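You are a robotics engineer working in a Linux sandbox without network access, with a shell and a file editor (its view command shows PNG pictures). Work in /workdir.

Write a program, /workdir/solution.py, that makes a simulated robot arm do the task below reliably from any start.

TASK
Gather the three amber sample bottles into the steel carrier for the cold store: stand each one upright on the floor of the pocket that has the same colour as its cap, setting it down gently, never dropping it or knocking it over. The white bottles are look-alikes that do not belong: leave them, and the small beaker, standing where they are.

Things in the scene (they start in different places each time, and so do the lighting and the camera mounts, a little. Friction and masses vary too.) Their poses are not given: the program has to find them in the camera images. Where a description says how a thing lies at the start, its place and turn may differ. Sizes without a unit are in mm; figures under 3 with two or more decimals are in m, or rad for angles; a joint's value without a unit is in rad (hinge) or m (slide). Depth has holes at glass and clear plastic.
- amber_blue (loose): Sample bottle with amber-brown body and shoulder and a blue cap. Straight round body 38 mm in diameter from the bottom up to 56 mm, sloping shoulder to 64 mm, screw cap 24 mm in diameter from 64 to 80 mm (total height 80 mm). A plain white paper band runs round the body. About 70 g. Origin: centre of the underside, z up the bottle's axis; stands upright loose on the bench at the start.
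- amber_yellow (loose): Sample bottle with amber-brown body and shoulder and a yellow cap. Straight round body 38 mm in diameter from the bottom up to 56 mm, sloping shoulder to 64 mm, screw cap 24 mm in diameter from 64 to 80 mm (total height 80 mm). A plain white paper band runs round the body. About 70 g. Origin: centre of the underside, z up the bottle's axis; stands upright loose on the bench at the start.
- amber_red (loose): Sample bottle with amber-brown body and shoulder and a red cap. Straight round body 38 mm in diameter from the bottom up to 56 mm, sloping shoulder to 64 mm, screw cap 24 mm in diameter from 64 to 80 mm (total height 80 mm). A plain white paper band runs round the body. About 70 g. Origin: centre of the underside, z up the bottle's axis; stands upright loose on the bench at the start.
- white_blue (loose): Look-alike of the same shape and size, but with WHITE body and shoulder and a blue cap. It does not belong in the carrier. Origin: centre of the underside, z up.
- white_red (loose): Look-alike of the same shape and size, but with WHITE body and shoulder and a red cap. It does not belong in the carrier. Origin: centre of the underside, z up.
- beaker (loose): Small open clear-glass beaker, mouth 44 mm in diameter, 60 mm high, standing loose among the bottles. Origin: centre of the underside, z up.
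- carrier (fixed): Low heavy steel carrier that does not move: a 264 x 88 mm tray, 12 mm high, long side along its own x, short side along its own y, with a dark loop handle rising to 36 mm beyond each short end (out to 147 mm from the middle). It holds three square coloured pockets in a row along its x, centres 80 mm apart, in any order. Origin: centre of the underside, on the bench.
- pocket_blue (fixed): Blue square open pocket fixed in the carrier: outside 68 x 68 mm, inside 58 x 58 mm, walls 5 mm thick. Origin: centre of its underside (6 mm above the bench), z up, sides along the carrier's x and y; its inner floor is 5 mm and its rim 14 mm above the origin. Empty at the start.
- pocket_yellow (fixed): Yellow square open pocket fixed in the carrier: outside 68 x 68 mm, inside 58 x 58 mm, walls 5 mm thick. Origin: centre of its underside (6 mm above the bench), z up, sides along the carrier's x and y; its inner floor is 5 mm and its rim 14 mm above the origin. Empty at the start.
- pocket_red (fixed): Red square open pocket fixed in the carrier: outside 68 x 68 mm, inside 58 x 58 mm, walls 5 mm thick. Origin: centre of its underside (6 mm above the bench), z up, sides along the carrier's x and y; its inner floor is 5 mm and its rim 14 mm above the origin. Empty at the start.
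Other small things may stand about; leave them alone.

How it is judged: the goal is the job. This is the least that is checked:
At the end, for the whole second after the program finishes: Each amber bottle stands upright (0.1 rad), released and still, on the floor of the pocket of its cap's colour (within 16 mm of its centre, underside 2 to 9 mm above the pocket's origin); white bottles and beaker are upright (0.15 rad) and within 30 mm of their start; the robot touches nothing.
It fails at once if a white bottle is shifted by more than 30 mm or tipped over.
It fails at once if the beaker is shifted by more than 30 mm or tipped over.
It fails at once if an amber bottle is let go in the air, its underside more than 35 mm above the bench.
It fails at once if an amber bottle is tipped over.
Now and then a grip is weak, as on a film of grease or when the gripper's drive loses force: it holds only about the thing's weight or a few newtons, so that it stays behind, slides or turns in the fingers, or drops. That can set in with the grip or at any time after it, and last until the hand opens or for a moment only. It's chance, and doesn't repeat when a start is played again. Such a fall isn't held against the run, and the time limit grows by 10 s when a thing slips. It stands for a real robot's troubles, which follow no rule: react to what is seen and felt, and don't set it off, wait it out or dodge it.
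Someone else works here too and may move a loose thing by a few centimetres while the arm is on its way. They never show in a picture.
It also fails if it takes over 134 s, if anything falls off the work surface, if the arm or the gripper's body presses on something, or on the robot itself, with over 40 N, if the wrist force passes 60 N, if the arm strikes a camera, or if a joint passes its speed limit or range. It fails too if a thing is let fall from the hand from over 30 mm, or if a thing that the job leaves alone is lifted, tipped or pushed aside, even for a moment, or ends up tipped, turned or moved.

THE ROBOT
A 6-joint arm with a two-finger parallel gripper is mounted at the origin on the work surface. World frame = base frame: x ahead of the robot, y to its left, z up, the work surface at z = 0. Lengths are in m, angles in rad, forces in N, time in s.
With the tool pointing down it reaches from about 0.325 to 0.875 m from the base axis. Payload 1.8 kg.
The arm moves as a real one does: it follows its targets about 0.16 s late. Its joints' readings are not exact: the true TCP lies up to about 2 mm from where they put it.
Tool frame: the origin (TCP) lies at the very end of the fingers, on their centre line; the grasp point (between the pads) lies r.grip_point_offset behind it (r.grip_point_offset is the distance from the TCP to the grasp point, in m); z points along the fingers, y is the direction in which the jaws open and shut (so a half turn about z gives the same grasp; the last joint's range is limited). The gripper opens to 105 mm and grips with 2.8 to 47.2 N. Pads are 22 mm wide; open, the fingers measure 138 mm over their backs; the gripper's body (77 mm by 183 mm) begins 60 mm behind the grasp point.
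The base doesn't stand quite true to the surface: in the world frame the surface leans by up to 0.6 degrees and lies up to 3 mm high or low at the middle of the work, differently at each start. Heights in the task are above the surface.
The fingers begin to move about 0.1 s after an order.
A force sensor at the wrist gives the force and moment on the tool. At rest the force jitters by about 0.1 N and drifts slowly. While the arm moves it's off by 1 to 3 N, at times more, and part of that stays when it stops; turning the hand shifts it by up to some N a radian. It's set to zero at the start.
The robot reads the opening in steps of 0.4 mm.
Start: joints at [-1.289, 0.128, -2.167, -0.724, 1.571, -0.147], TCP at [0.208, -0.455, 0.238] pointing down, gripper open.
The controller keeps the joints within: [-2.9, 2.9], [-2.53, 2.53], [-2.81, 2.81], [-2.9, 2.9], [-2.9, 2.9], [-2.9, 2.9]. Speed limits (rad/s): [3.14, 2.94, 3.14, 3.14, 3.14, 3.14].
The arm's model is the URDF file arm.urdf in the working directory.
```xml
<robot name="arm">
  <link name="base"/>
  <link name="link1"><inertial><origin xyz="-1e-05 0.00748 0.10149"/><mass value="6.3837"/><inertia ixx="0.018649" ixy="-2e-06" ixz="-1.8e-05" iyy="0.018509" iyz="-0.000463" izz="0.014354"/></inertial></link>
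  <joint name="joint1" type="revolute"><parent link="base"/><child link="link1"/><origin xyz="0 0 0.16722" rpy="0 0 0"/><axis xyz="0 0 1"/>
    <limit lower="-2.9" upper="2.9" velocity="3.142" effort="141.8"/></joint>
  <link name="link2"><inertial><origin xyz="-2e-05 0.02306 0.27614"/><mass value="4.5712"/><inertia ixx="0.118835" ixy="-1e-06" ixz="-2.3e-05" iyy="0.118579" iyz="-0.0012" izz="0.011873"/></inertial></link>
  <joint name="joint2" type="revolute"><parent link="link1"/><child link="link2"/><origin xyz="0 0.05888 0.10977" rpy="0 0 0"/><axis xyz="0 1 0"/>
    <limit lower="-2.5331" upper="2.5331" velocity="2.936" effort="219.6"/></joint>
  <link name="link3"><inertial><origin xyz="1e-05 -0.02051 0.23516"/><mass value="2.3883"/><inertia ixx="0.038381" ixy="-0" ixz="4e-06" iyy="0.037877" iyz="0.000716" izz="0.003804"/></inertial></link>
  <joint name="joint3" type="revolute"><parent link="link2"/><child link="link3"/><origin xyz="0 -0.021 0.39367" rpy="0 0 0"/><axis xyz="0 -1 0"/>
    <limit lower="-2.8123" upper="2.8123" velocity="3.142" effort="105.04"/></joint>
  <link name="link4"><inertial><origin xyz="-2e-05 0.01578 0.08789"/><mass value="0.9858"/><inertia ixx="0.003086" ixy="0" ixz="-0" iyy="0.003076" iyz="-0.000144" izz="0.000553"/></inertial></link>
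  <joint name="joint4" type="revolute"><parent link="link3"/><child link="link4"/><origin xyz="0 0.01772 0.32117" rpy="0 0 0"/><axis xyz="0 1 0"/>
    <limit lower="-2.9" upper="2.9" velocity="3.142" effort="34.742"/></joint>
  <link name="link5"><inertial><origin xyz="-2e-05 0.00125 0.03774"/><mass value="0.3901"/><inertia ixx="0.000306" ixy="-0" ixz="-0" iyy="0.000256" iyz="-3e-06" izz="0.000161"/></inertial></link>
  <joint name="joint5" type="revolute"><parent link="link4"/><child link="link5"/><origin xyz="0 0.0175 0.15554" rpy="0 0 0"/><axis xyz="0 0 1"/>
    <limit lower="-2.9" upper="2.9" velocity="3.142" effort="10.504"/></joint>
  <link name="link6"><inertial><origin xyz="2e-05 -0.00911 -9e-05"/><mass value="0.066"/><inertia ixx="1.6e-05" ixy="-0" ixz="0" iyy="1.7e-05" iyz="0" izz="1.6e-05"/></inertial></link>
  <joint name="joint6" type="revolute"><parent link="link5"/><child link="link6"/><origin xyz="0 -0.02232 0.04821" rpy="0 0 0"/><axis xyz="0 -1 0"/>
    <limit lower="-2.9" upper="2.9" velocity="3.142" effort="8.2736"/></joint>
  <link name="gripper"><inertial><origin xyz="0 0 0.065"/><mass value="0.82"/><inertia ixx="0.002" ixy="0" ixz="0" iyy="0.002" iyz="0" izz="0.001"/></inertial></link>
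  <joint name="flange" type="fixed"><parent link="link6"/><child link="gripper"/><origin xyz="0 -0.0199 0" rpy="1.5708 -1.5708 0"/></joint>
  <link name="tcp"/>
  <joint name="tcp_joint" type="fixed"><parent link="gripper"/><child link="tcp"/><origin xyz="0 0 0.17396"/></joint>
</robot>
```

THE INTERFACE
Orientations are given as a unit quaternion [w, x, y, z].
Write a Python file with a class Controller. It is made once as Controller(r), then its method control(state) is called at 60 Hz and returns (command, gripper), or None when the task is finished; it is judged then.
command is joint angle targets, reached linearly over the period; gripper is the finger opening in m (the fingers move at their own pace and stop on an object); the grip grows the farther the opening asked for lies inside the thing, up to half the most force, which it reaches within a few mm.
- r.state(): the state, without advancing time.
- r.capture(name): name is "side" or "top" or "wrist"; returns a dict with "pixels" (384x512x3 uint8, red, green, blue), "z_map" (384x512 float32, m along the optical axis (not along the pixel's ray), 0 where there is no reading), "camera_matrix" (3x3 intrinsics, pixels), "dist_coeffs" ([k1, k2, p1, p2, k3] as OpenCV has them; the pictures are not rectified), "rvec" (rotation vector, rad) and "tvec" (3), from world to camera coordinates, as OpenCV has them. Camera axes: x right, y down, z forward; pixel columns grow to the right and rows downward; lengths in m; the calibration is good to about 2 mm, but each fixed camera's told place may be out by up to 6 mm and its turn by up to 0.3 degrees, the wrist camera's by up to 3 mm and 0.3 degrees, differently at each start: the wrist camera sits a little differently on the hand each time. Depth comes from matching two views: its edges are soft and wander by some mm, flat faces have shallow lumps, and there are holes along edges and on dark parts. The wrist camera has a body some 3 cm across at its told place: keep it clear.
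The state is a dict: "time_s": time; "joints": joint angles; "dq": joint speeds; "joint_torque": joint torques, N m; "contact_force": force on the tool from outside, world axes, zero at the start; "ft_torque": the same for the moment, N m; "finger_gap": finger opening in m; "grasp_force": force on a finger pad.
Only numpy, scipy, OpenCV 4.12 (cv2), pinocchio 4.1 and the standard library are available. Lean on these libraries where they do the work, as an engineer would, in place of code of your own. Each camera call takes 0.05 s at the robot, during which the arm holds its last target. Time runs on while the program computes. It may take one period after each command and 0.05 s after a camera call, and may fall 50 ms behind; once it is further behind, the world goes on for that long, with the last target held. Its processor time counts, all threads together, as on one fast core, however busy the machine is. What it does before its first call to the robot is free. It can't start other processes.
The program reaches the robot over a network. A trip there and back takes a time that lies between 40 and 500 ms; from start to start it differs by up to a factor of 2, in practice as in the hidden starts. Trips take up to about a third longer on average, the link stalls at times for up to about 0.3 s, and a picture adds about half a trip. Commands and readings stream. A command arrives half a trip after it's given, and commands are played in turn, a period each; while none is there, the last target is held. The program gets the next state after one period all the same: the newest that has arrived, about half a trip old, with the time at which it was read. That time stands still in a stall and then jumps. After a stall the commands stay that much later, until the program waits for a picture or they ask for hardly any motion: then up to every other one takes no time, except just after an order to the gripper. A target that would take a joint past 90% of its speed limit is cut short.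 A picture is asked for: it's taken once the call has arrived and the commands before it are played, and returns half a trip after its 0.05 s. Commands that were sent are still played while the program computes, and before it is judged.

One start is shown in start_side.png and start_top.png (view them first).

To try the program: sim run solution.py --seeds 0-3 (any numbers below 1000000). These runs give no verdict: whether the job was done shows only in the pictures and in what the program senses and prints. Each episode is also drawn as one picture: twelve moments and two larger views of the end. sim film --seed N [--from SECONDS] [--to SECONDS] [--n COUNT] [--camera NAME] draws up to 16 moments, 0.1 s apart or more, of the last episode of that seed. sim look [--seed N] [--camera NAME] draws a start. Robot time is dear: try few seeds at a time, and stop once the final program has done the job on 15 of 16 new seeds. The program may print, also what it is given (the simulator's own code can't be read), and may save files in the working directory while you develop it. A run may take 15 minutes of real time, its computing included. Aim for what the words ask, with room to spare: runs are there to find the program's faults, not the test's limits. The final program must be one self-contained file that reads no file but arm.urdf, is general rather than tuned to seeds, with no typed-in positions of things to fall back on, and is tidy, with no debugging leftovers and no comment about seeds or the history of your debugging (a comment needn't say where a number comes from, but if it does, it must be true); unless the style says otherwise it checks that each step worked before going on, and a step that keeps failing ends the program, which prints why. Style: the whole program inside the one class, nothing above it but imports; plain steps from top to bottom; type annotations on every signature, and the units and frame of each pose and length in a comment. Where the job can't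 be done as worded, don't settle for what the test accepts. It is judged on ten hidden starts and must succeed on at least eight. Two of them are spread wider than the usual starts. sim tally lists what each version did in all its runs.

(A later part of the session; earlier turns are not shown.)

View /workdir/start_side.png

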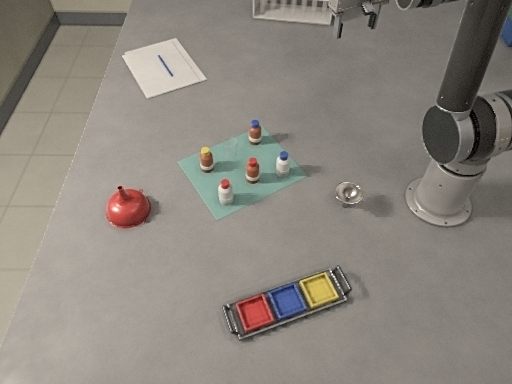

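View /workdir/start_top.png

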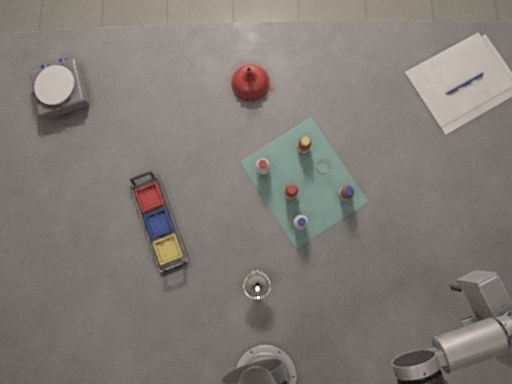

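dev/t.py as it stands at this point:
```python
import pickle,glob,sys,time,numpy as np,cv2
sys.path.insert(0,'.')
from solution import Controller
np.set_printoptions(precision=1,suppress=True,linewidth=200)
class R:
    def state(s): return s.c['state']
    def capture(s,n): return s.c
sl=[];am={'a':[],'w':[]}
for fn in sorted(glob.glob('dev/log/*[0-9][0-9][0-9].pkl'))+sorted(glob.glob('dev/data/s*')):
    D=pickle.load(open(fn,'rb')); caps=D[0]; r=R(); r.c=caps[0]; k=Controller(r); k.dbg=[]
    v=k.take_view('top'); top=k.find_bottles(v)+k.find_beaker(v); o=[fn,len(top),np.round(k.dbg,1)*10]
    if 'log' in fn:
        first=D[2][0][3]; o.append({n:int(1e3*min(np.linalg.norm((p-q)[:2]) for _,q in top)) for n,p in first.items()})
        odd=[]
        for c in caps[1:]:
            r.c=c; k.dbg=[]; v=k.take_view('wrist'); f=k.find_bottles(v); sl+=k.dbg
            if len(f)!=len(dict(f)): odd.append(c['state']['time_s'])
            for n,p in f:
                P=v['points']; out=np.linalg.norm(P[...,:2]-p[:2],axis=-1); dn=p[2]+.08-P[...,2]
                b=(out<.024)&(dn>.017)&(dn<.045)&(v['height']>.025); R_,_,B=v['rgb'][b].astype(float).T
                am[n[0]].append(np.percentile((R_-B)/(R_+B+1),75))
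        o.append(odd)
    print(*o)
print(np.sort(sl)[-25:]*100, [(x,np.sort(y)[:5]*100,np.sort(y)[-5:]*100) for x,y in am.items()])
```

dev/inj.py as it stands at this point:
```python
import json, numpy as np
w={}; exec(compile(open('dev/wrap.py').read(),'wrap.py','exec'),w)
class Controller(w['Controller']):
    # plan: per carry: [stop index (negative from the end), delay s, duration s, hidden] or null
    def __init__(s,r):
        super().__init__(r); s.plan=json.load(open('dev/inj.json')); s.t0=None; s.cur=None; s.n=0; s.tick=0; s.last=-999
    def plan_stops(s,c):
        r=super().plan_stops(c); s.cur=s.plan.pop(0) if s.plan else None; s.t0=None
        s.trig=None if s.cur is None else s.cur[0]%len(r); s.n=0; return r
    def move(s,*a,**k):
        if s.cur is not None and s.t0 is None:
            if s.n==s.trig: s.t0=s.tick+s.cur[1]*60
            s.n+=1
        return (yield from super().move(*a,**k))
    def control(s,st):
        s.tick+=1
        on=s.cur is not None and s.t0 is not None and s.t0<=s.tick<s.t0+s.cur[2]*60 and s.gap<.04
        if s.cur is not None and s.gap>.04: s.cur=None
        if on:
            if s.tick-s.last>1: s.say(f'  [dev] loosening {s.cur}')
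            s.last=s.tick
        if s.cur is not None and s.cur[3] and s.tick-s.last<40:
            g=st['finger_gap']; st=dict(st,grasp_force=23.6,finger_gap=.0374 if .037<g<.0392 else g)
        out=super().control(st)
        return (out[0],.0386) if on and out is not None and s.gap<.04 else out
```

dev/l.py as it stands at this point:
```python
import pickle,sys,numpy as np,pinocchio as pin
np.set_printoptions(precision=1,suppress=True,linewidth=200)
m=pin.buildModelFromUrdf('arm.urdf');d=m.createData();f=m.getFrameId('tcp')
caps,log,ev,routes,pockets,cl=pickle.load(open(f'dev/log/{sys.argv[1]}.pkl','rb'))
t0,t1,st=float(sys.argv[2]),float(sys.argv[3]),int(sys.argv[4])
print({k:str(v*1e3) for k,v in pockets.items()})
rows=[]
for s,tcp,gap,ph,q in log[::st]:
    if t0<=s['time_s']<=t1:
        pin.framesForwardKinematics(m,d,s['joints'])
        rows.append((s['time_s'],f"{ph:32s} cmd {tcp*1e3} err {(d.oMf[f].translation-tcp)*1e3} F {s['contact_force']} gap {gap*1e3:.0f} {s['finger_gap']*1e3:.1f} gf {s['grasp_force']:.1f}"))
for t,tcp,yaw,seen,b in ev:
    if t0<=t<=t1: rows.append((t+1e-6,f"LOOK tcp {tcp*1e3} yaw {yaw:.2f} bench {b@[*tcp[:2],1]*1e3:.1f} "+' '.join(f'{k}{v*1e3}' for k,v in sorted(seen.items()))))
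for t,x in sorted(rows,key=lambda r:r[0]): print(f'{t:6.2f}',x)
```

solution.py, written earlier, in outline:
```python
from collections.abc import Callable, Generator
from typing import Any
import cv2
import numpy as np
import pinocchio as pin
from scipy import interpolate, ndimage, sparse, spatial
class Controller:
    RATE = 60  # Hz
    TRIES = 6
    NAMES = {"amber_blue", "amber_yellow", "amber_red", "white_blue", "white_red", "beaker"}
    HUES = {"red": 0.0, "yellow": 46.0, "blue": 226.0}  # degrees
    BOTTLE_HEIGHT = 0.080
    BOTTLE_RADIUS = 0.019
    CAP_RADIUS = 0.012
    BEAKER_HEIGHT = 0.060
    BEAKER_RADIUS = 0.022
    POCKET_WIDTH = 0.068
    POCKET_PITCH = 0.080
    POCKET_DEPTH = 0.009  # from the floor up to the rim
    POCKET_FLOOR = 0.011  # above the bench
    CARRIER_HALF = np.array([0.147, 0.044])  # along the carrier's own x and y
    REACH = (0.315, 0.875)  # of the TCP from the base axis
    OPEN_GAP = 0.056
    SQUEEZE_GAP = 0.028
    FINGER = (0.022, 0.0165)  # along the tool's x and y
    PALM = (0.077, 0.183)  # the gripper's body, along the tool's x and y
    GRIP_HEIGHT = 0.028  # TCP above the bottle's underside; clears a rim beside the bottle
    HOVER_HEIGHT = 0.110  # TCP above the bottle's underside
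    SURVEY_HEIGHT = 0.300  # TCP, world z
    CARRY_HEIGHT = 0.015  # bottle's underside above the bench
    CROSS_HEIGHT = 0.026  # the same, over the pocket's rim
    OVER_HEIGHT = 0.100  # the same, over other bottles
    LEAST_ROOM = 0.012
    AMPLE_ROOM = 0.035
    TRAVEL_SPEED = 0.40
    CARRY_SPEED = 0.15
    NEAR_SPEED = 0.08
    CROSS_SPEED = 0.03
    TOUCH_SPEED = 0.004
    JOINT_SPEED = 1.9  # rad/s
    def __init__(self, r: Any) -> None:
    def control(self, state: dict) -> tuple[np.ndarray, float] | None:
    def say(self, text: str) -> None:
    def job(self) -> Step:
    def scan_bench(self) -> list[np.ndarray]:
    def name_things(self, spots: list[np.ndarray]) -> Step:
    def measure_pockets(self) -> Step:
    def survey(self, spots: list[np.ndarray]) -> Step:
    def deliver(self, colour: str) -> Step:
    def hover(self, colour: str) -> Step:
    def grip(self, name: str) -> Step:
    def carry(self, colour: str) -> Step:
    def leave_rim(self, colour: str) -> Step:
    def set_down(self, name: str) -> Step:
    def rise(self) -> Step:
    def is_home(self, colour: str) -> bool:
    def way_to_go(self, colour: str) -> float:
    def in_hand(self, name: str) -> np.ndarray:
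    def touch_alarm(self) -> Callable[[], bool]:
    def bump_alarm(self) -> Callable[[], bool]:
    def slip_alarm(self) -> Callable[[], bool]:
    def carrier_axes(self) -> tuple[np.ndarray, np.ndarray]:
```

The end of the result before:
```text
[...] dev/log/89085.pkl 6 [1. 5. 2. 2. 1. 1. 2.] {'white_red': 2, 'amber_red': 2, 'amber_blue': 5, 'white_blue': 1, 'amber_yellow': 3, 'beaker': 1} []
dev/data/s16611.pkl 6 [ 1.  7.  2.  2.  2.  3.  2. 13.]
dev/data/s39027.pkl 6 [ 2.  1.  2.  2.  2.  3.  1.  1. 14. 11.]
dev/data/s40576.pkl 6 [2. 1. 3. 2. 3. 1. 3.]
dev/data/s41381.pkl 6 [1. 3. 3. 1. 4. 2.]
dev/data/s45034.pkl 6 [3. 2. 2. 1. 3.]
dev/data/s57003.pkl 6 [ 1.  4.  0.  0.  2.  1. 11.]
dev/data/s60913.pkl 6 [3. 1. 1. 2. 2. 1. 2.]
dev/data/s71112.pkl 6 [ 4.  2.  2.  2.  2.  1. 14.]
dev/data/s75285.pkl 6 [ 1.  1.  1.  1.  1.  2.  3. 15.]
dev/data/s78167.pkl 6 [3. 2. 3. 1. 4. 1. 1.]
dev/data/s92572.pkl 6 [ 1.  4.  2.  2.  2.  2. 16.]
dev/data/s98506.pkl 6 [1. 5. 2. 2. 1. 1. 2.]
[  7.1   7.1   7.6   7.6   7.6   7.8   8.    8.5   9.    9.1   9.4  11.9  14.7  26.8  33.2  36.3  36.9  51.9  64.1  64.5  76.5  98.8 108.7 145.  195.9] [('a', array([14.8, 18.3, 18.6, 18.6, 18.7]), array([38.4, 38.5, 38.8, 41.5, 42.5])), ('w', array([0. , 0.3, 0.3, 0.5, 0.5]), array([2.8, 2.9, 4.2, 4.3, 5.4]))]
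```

```bash
cd /workdir; cat > dev/t.py <<'E'
import pickle,glob,sys,time,numpy as np,cv2
sys.path.insert(0,'.')
from solution import Controller
np.set_printoptions(precision=0,suppress=True,linewidth=200)
class R:
    def state(s): return s.c['state']
    def capture(s,n): return s.c
class K(Controller):
    def fit_cap(s,d,p):
        s.dbg=[]; t=super().fit_cap(d,p)
        if t is not None: s.sl[tuple(t[:2])]=s.dbg[0]
        return t
for fn in sorted(glob.glob('dev/log/*[0-9][0-9][0-9].pkl')):
    D=pickle.load(open(fn,'rb')); caps=D[0]; r=R(); r.c=caps[0]; k=K(r); k.sl={}
    for c in caps[1:]:
        r.c=c; v=k.take_view('wrist')
        for n,p in k.find_bottles(v):
            if k.sl[tuple(p[:2])]>.09: print(fn,c['state']['time_s'],n,p*1e3,c['tcp']*1e3,round(k.sl[tuple(p[:2])],2))
for fn in sorted(glob.glob('dev/data/*')):
    caps=pickle.load(open(fn,'rb'))[0]; r=R(); r.c=caps[0]; k=K(r); k.sl={}
    v=k.take_view('top'); top=k.find_bottles(v)+k.find_beaker(v)
    for c in caps:
      if c['name']=='side':
        r.c=c; v=k.take_view('side'); f=k.find_bottles(v)+k.find_beaker(v)
        print(len(f),[n[0]+n.split('_')[-1][0]+str(min(((p-q)[:2]*1e3 for _,q in top),key=np.linalg.norm)) for n,p in f])
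E
python3 dev/t.py
```

```text
dev/log/35669.pkl 30.7083 white_blue [ 496. -209.   -4.] [ 578. -187.  105.] 0.37
dev/log/57192.pkl 16.5583 amber_red [476. -87.   3.] [478. -84.  46.] 0.12
dev/log/57192.pkl 27.275 amber_red [ 471. -108.    4.] [ 471. -104.   57.] 0.27
dev/log/57192.pkl 42.2917 white_red [448.  41.   4.] [ 458. -153.  124.] 0.52
dev/log/57192.pkl 56.4583 amber_yellow [ 612. -159.    2.] [ 609. -159.   46.] 0.09
dev/log/61639.pkl 31.8 amber_red [438. 246.  -4.] [524. 197. 105.] 0.33
dev/log/68154.pkl 35.9167 white_blue [ 464. -258.    2.] [ 425. -376.  113.] 0.36
dev/log/76332.pkl 45.0083 white_blue [522.  55.  -2.] [551. 103. 300.] 0.09
dev/log/79154.pkl 30.125 white_red [347.  80.   6.] [372. 218. 115.] 0.15
5 ['wb[ 5. -6.]', 'ar[10. -8.]', 'ay[ 6. -7.]', 'wr[10. -0.]', 'bb[ 6. -0.]']
2 ['wr[ 8. -2.]', 'bb[ 6. -1.]']
6 ['wr[5. 9.]', 'wb[-1.  9.]', 'ay[-1.  7.]', 'ab[0. 6.]', 'ar[ 5. 11.]', 'bb[2. 8.]']
2 ['ay[1. 6.]', 'bb[2. 8.]']
6 ['ab[15. -4.]', 'wr[15. -0.]', 'wb[17.  3.]', 'ay[13.  2.]', 'ar[16. -4.]', 'bb[13.  4.]']
5 ['ay[3. 6.]', 'wr[-2.  6.]', 'ab[-0.  7.]', 'wb[-4.  8.]', 'bb[-1. 17.]']
3 ['ar[2. 5.]', 'wr[2. 5.]', 'bb[2. 9.]']
6 ['wr[ 6. -6.]', 'ar[ 2. -4.]', 'ay[ 3. -8.]', 'ab[-3. -2.]', 'wb[ 1. -3.]', 'bb[-0. -2.]']
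6 ['wr[ 4. -4.]', 'ar[10. -1.]', 'wb[ 6. -5.]', 'ay[ 2. -3.]', 'ab[8. 0.]', 'bb[3. 6.]']
6 ['ar[ 9. -8.]', 'ay[ 6. -9.]', 'ab[ 5. -6.]', 'wb[ 9. -3.]', 'wr[ 6. -9.]', 'bb[ 7. -0.]']
6 ['wb[ 5. 10.]', 'ab[ 3. 11.]', 'wr[3. 9.]', 'ar[6. 7.]', 'ay[-0. 12.]', 'bb[ 6. 12.]']
6 ['ab[5. 4.]', 'wb[1. 1.]', 'ar[3. 3.]', 'wr[-4. -2.]', 'ay[2. 1.]', 'bb[-1.  3.]']
2 ['ab[-7.  4.]', 'bb[-12.   5.]']
3 ['ab[1. 0.]', 'ar[-3.  2.]', 'bb[-2.  6.]']
4 ['wb[2. 3.]', 'ay[ 6. -1.]', 'wr[4. 4.]', 'bb[2. 9.]']
6 ['ar[-1.  5.]', 'wb[ 0. 10.]', 'ay[-0.  8.]', 'ab[-1. 11.]', 'wr[-2.  7.]', 'bb[-2. 11.]']
```

```bash
cd /workdir; cat > dev/t.py <<'E'
import pickle,glob,sys,time,numpy as np,cv2
sys.path.insert(0,'.')
from solution import Controller
np.set_printoptions(precision=0,suppress=True,linewidth=200)
class R:
    def state(s): return s.c['state']
    def capture(s,n): return s.c
for fn in sorted(glob.glob('dev/data/*')):
    caps=pickle.load(open(fn,'rb'))[0]; r=R(); r.c=caps[0]; k=Controller(r); k.dbg=[]
    v=k.take_view('top'); top=k.find_bottles(v)
    r.c=caps[1]; v=k.take_view('side'); f=k.find_bottles(v); P=v['points'];h=v['height']
    for n,p in top:
        if any(np.linalg.norm((p-q)[:2])<.025 for _,q in f): continue
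        o=[]
        for b in k.blobs(h>.068,3):
            if np.linalg.norm(P[b].mean(0)[:2]-p[:2])<.03:
                d=P[b][h[b]>np.percentile(h[b],90)-.008]; c,rad=cv2.minEnclosingCircle(1000*d[:,:2].astype(np.float32,order='C')); k.dbg=[]
                t=k.fit_cap(d,np.median(v['pixel'][b]))
                o.append((len(b[0]),round(rad,1),round(k.outline(d[:,:2])[0]/452e-6,2),k.dbg,t is not None))
        print(fn,n,p*1e3,o)
E
python3 dev/t.py
```

```text
dev/data/p0_6595.pkl amber_blue [ 653. -149.   -7.] [(24, 6.4, 0.16, [], False)]
dev/data/s39027.pkl amber_red [ 632. -314.    0.] [(13, 6.6, 0.18, [], False)]
dev/data/s40576.pkl amber_yellow [ 671. -232.   -6.] [(19, 7.4, 0.25, [], False)]
dev/data/s40576.pkl amber_blue [ 575. -185.   -7.] [(16, 6.9, 0.19, [], False)]
dev/data/s40576.pkl white_blue [ 489. -211.   -8.] [(21, 10.2, 0.26, [], False)]
dev/data/s75285.pkl amber_red [ 586. -386.   -2.] [(10, 5.8, 0.16, [], False)]
dev/data/s75285.pkl white_blue [ 503. -341.   -2.] [(16, 6.8, 0.22, [], False)]
dev/data/s75285.pkl white_red [ 481. -201.   -1.] [(29, 8.4, 0.23, [], False)]
dev/data/s75285.pkl amber_yellow [ 432. -311.   -2.] [(7, 3.6, 0.06, [], False)]
dev/data/s78167.pkl white_blue [ 467. -248.   -3.] [(22, 9.2, 0.28, [], False)]
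dev/data/s78167.pkl amber_yellow [ 432. -369.   -1.] [(19, 10.5, 0.28, [], False)]
dev/data/s78167.pkl white_red [ 381. -222.   -0.] [(25, 7.6, 0.27, [], False)]
dev/data/s92572.pkl amber_blue [ 674. -197.    1.] [(13, 6.6, 0.1, [], False)]
dev/data/s92572.pkl amber_red [ 501. -259.   -0.] [(27, 7.8, 0.27, [], False)]
```

```bash
cd /workdir; sed -i '/self.dbg.append/d; s/75) > 0.14/75) > 0.11/' solution.py
echo '[[-2,0.3,0.04,false],[-1,0.15,99,true],null,[1,0.3,99,true],[-1,0.55,0.05,true],null,[-1,1.2,99,false]]' > dev/inj.json; sim run dev/inj.py --seeds 5
```

```text
seed 5: ran (66.91 s, 0.89 s of it while the program computed)
  peaks (forces smoothed over 0.04 s; joint_speed as a share of its limit): {'wrist_N': 7.17, 'joint_speed': 0.59}
  printed:
      18.2 s    [dev] loosening [-2, 0.3, 0.04, False]
      19.1 s  amber_red is not held firmly (slid 12 mm, leaned -0 mm, grip 24 N); setting it down.
      27.6 s    [dev] loosening [-1, 0.15, 99, True]
      31.3 s  amber_red is not seen upright in the hand; setting it down.
      39.5 s  amber_red is not under the hand; looking for it.
      44.1 s  amber_red is not under the hand; looking for it.
      48.8 s  amber_red is not under the hand; looking for it.
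      53.5 s  amber_red is not under the hand; looking for it.
      58.4 s  amber_red is not under the hand; looking for it.
      63.1 s  amber_red is not under the hand; looking for it.
      65.4 s  Stopped: amber_red is not to be seen standing with room for the fingers round it.
    log 35669 stops [4, 3]
seed 5 drawn, picture: /workdir/pics/film_31_5.png
1 run
```

```bash
cd /workdir; python3 dev/l.py 35669 27 36 9 | cut -c1-170; sim film --seed 5 --from 27.4 --to 31 --n 16 --camera wrist
```

View /workdir/pics/part_5_5.png

```text
{'red': '[464.5 213.6   9.1]', 'yellow': '[385.  232.    9.4]', 'blue': '[544.3 195.9   9.2]'}
 27.01 deliver/carry/move/move/settle   cmd [505.4 130.7  52.9] err [-1.  -0.3 -5.7] F [-0.3 -0.5 -1.1] gap 28 37.2 gf 23.6
 27.16 deliver/carry/move/move/settle   cmd [505.4 130.7  52.9] err [ 0.5 -0.1  0.6] F [-0.3 -1.5  0. ] gap 28 37.2 gf 23.6
 27.50 LOOK tcp [505.4 130.7  52.9] yaw 0.46 bench 2.8 amber_red[505.5 130.2  25.3]
 27.57 deliver/carry/move/move/glide    cmd [505.3 130.7  52.9] err [ 0.2 -0.2  0.5] F [-0.4 -1.2 -0.5] gap 28 37.2 gf 23.6
 27.71 deliver/carry/move/move/glide    cmd [504.3 132.9  52.9] err [ 1.3 -2.4  0.5] F [-0.5 -1.2 -0.8] gap 28 37.4 gf 23.6
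 27.86 deliver/carry/move/move/glide    cmd [502.3 136.9  52.8] err [ 3.3 -6.4  0.6] F [-0.4 -1.3 -0.6] gap 28 37.4 gf 23.6
 28.01 deliver/carry/move/move/glide    cmd [500.3 141.   52.8] err [  4.8 -10.5   0.4] F [-0.7  0.5  0.1] gap 28 37.4 gf 23.6
 28.17 deliver/carry/move/move/glide    cmd [498.3 145.   52.7] err [  3.9 -10.8  -0.5] F [-0.6 -1.3  0. ] gap 28 37.4 gf 23.6
 28.31 deliver/carry/move/move/glide    cmd [496.3 149.1  52.7] err [ 3.2 -9.7 -1.1] F [ 0.1 -1.2 -0.1] gap 28 37.4 gf 23.6
 28.46 deliver/carry/move/move/glide    cmd [494.3 153.1  52.7] err [ 3.4 -8.9 -0.8] F [-0.1 -2.3  0.4] gap 28 37.4 gf 23.6
 28.61 deliver/carry/move/move/glide    cmd [492.3 157.1  52.6] err [ 3.8 -8.6 -0.6] F [-0.5 -2.4  0.9] gap 28 37.4 gf 23.6
 28.77 deliver/carry/move/move/glide    cmd [490.4 161.2  52.6] err [ 3.6 -8.3 -0.7] F [-1.5 -2.   0.7] gap 28 37.4 gf 23.6
 28.91 deliver/carry/move/move/glide    cmd [488.4 165.2  52.6] err [ 3.9 -8.5 -0.6] F [-0.1 -2.8  1.8] gap 28 37.4 gf 23.6
 29.07 deliver/carry/move/move/glide    cmd [486.4 169.2  52.5] err [ 4.2 -8.4 -0.5] F [ 0.6 -4.7  2.9] gap 28 37.4 gf 23.6
 29.22 deliver/carry/move/move/glide    cmd [484.4 173.3  52.5] err [ 3.4 -8.3 -0.7] F [-0.  -2.3 -0.1] gap 28 37.4 gf 23.6
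 29.36 deliver/carry/move/move/glide    cmd [482.4 177.3  52.5] err [ 3.4 -8.5 -0.6] F [-1.4 -3.2  0.2] gap 28 37.4 gf 23.6
 29.51 deliver/carry/move/move/glide    cmd [480.4 181.3  52.4] err [ 4.  -8.5 -0. ] F [-0.1 -3.   0.9] gap 28 37.4 gf 23.6
 29.67 deliver/carry/move/move/glide    cmd [478.4 185.4  52.4] err [ 4.1 -8.4  0.1] F [-0.6 -4.   1. ] gap 28 37.4 gf 23.6
 29.82 deliver/carry/move/move/glide    cmd [476.5 189.4  52.4] err [ 4.1 -8.3  0.1] F [-0.7 -4.2  1.1] gap 28 37.4 gf 23.6
 29.97 deliver/carry/move/move/glide    cmd [474.5 193.4  52.3] err [ 4.  -8.2  0.1] F [ 0.4 -3.6  0.8] gap 28 37.4 gf 23.6
 30.11 deliver/carry/move/move/glide    cmd [472.5 197.5  52.3] err [ 4.1 -8.3  0. ] F [-0.4 -2.3  1.3] gap 28 37.4 gf 23.6
 30.26 deliver/carry/move/move/glide    cmd [470.5 201.5  52.3] err [ 4.  -8.3 -0. ] F [ 0.  -2.1  1. ] gap 28 37.4 gf 23.6
 30.42 deliver/carry/move/move/glide    cmd [468.5 205.6  52.2] err [ 4.  -8.1  0.1] F [-0.4 -2.3  0.5] gap 28 37.4 gf 23.6
 30.57 deliver/carry/move/move/glide    cmd [466.5 209.6  52.2] err [ 3.9 -8.1  0. ] F [ 0.  -1.4  0.7] gap 28 37.4 gf 23.6
 30.72 deliver/carry/move/move/glide    cmd [464.8 213.   52.2] err [ 3.6 -7.4 -0. ] F [ 0.3 -1.1  0.2] gap 28 37.4 gf 23.6
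 30.86 deliver/carry/move/move/glide    cmd [464.5 213.6  52.2] err [ 2.  -4.2 -0. ] F [-0.3 -1.4  0.3] gap 28 37.4 gf 23.6
 31.01 deliver/carry/move/move/settle   cmd [464.5 213.6  52.2] err [ 0.4 -0.9 -0. ] F [-0.4 -1.6  0. ] gap 28 37.4 gf 23.6
 31.33 LOOK tcp [464.5 213.6  52.2] yaw 0.46 bench -0.8 
 31.41 deliver/set_down/move/move/glide cmd [464.5 213.6  52. ] err [-0.   0.1  0.1] F [-0.3 -1.3 -0.4] gap 28 37.4 gf 23.6
 31.57 deliver/set_down/move/move/glide cmd [464.5 213.6  49.1] err [-0.   0.1  3. ] F [-0.3 -1.4 -0.2] gap 28 37.4 gf 23.6
 31.72 deliver/set_down/move/move/glide cmd [464.5 213.6  44.7] err [0.3 0.2 7.8] F [-0.4 -1.4 -0.5] gap 28 37.4 gf 23.6
 31.85 deliver/set_down/move/move/glide cmd [464.5 213.6  41.4] err [ 1.7  0.6 12.2] F [-0.4 -1.4  0.4] gap 28 37.4 gf 23.6
 32.01 deliver/set_down/move/move/settle cmd [464.5 213.6  41.2] err [0.9 0.4 6.9] F [-0.  -1.8  0.2] gap 28 37.4 gf 23.6
 32.17 deliver/set_down/move/move/settle cmd [464.5 213.6  41.2] err [-0.9 -0.1  0.3] F [-0.4 -1.6 -0.7] gap 28 37.4 gf 23.6
 32.32 deliver/set_down/glide           cmd [464.5 213.6  41.1] err [-0.9 -0.1 -0.5] F [-0.3 -1.1 -0.1] gap 28 37.4 gf 23.6
 32.47 deliver/set_down/glide           cmd [464.5 213.6  40.9] err [-0.9 -0.1 -0.1] F [-0.5 -1.1 -0. ] gap 28 37.4 gf 23.6
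 32.61 deliver/set_down/glide           cmd [464.5 213.6  40.3] err [-0.8 -0.1  0.5] F [-0.4 -1.2 -0.2] gap 28 37.4 gf 23.6
 32.77 deliver/set_down/glide           cmd [464.5 213.6  39.7] err [-0.6 -0.1  1.3] F [-0.5 -1.5 -0.4] gap 28 37.4 gf 23.6
 32.91 deliver/set_down/glide           cmd [464.5 213.6  39.1] err [-0.7 -0.1  1.2] F [-0.2 -1.3 -0.4] gap 28 37.4 gf 23.6
 33.06 deliver/set_down/glide           cmd [464.5 213.6  38.5] err [-1.  -0.2  0.7] F [-0.3 -1.3 -0.2] gap 28 37.4 gf 23.6
 33.22 deliver/set_down/glide           cmd [464.5 213.6  37.9] err [-1.  -0.3  0.7] F [-0.1 -1.2  0. ] gap 28 37.4 gf 23.6
 33.37 deliver/set_down/glide           cmd [464.5 213.6  37.3] err [-1.1 -0.4  0.7] F [-0.1 -1.4 -0. ] gap 28 37.4 gf 23.6
 33.50 deliver/set_down/glide           cmd [464.5 213.6  36.7] err [-0.2 -0.1  1.2] F [-0.5 -1.3 -0.3] gap 28 37.4 gf 23.6
 33.66 deliver/set_down/glide           cmd [464.5 213.6  36.1] err [-0.  -0.   1.2] F [-0.2 -1.4 -0.3] gap 28 37.4 gf 23.6
 33.82 deliver/set_down/glide           cmd [464.5 213.6  35.5] err [ 0.  -0.   1.2] F [-0.2 -1.5 -0.2] gap 28 37.4 gf 23.6
 33.94 deliver/set_down/glide           cmd [464.5 213.6  34.9] err [ 0.  -0.   1.3] F [-0.2 -1.3  0.1] gap 28 37.4 gf 23.6
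 34.12 deliver/set_down/glide           cmd [464.5 213.6  34.3] err [ 0.  -0.   1.2] F [-0.5 -0.8  0.3] gap 28 37.4 gf 23.6
 34.26 deliver/set_down/glide           cmd [464.5 213.6  33.7] err [-0.  -0.   1.5] F [-0.1 -1.   0.2] gap 28 37.4 gf 23.6
 34.41 deliver/set_down/glide           cmd [464.5 213.6  33.2] err [ 0.1 -0.   1.7] F [-0.3 -1.1  0.1] gap 28 37.4 gf 23.6
 34.57 deliver/set_down/settle          cmd [464.5 213.6  33.2] err [ 0. -0.  1.] F [-0.2 -1.   0.2] gap 28 37.4 gf 23.6
 34.91 LOOK tcp [464.5 213.6  33.2] yaw 0.46 bench -0.7 
 34.95 deliver/set_fingers              cmd [464.5 213.6  33.2] err [-0. -0. -0.] F [-0.3 -0.9  0.1] gap 56 38.7 gf 1.2
 35.11 deliver/set_fingers              cmd [464.5 213.6  33.2] err [-0. -0. -0.] F [-0.3 -0.9  0.2] gap 56 38.7 gf 1.2
 35.25 deliver/set_fingers              cmd [464.5 213.6  33.2] err [-0. -0. -0.] F [-0.3 -1.   0.1] gap 56 51.9 gf 0.0
 35.41 deliver/set_fingers              cmd [464.5 213.6  33.2] err [-0. -0. -0.] F [-0.3 -0.8  0.2] gap 56 56.0 gf 0.0
 35.55 deliver/rise/move/move/glide     cmd [464.5 213.6  33.5] err [-0.  -0.  -0.3] F [-0.3 -1.3  0.1] gap 56 56.0 gf 0.0
 35.71 deliver/rise/move/move/glide     cmd [464.5 213.6  41.5] err [-0.  -0.  -8.4] F [-0.5 -1.2  0.1] gap 56 56.0 gf 0.0
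 35.85 deliver/rise/move/move/glide     cmd [464.5 213.6  61.8] err [ -0.   -0.  -28.7] F [-0.2 -1.1  0.1] gap 56 56.0 gf 0.0
 36.00 deliver/rise/move/move/glide     cmd [464.5 213.6  84.2] err [ -0.7  -0.2 -47. ] F [-0.7 -1.6 -1.1] gap 56 56.0 gf 0.0
picture: /workdir/pics/part_5_5.png
```

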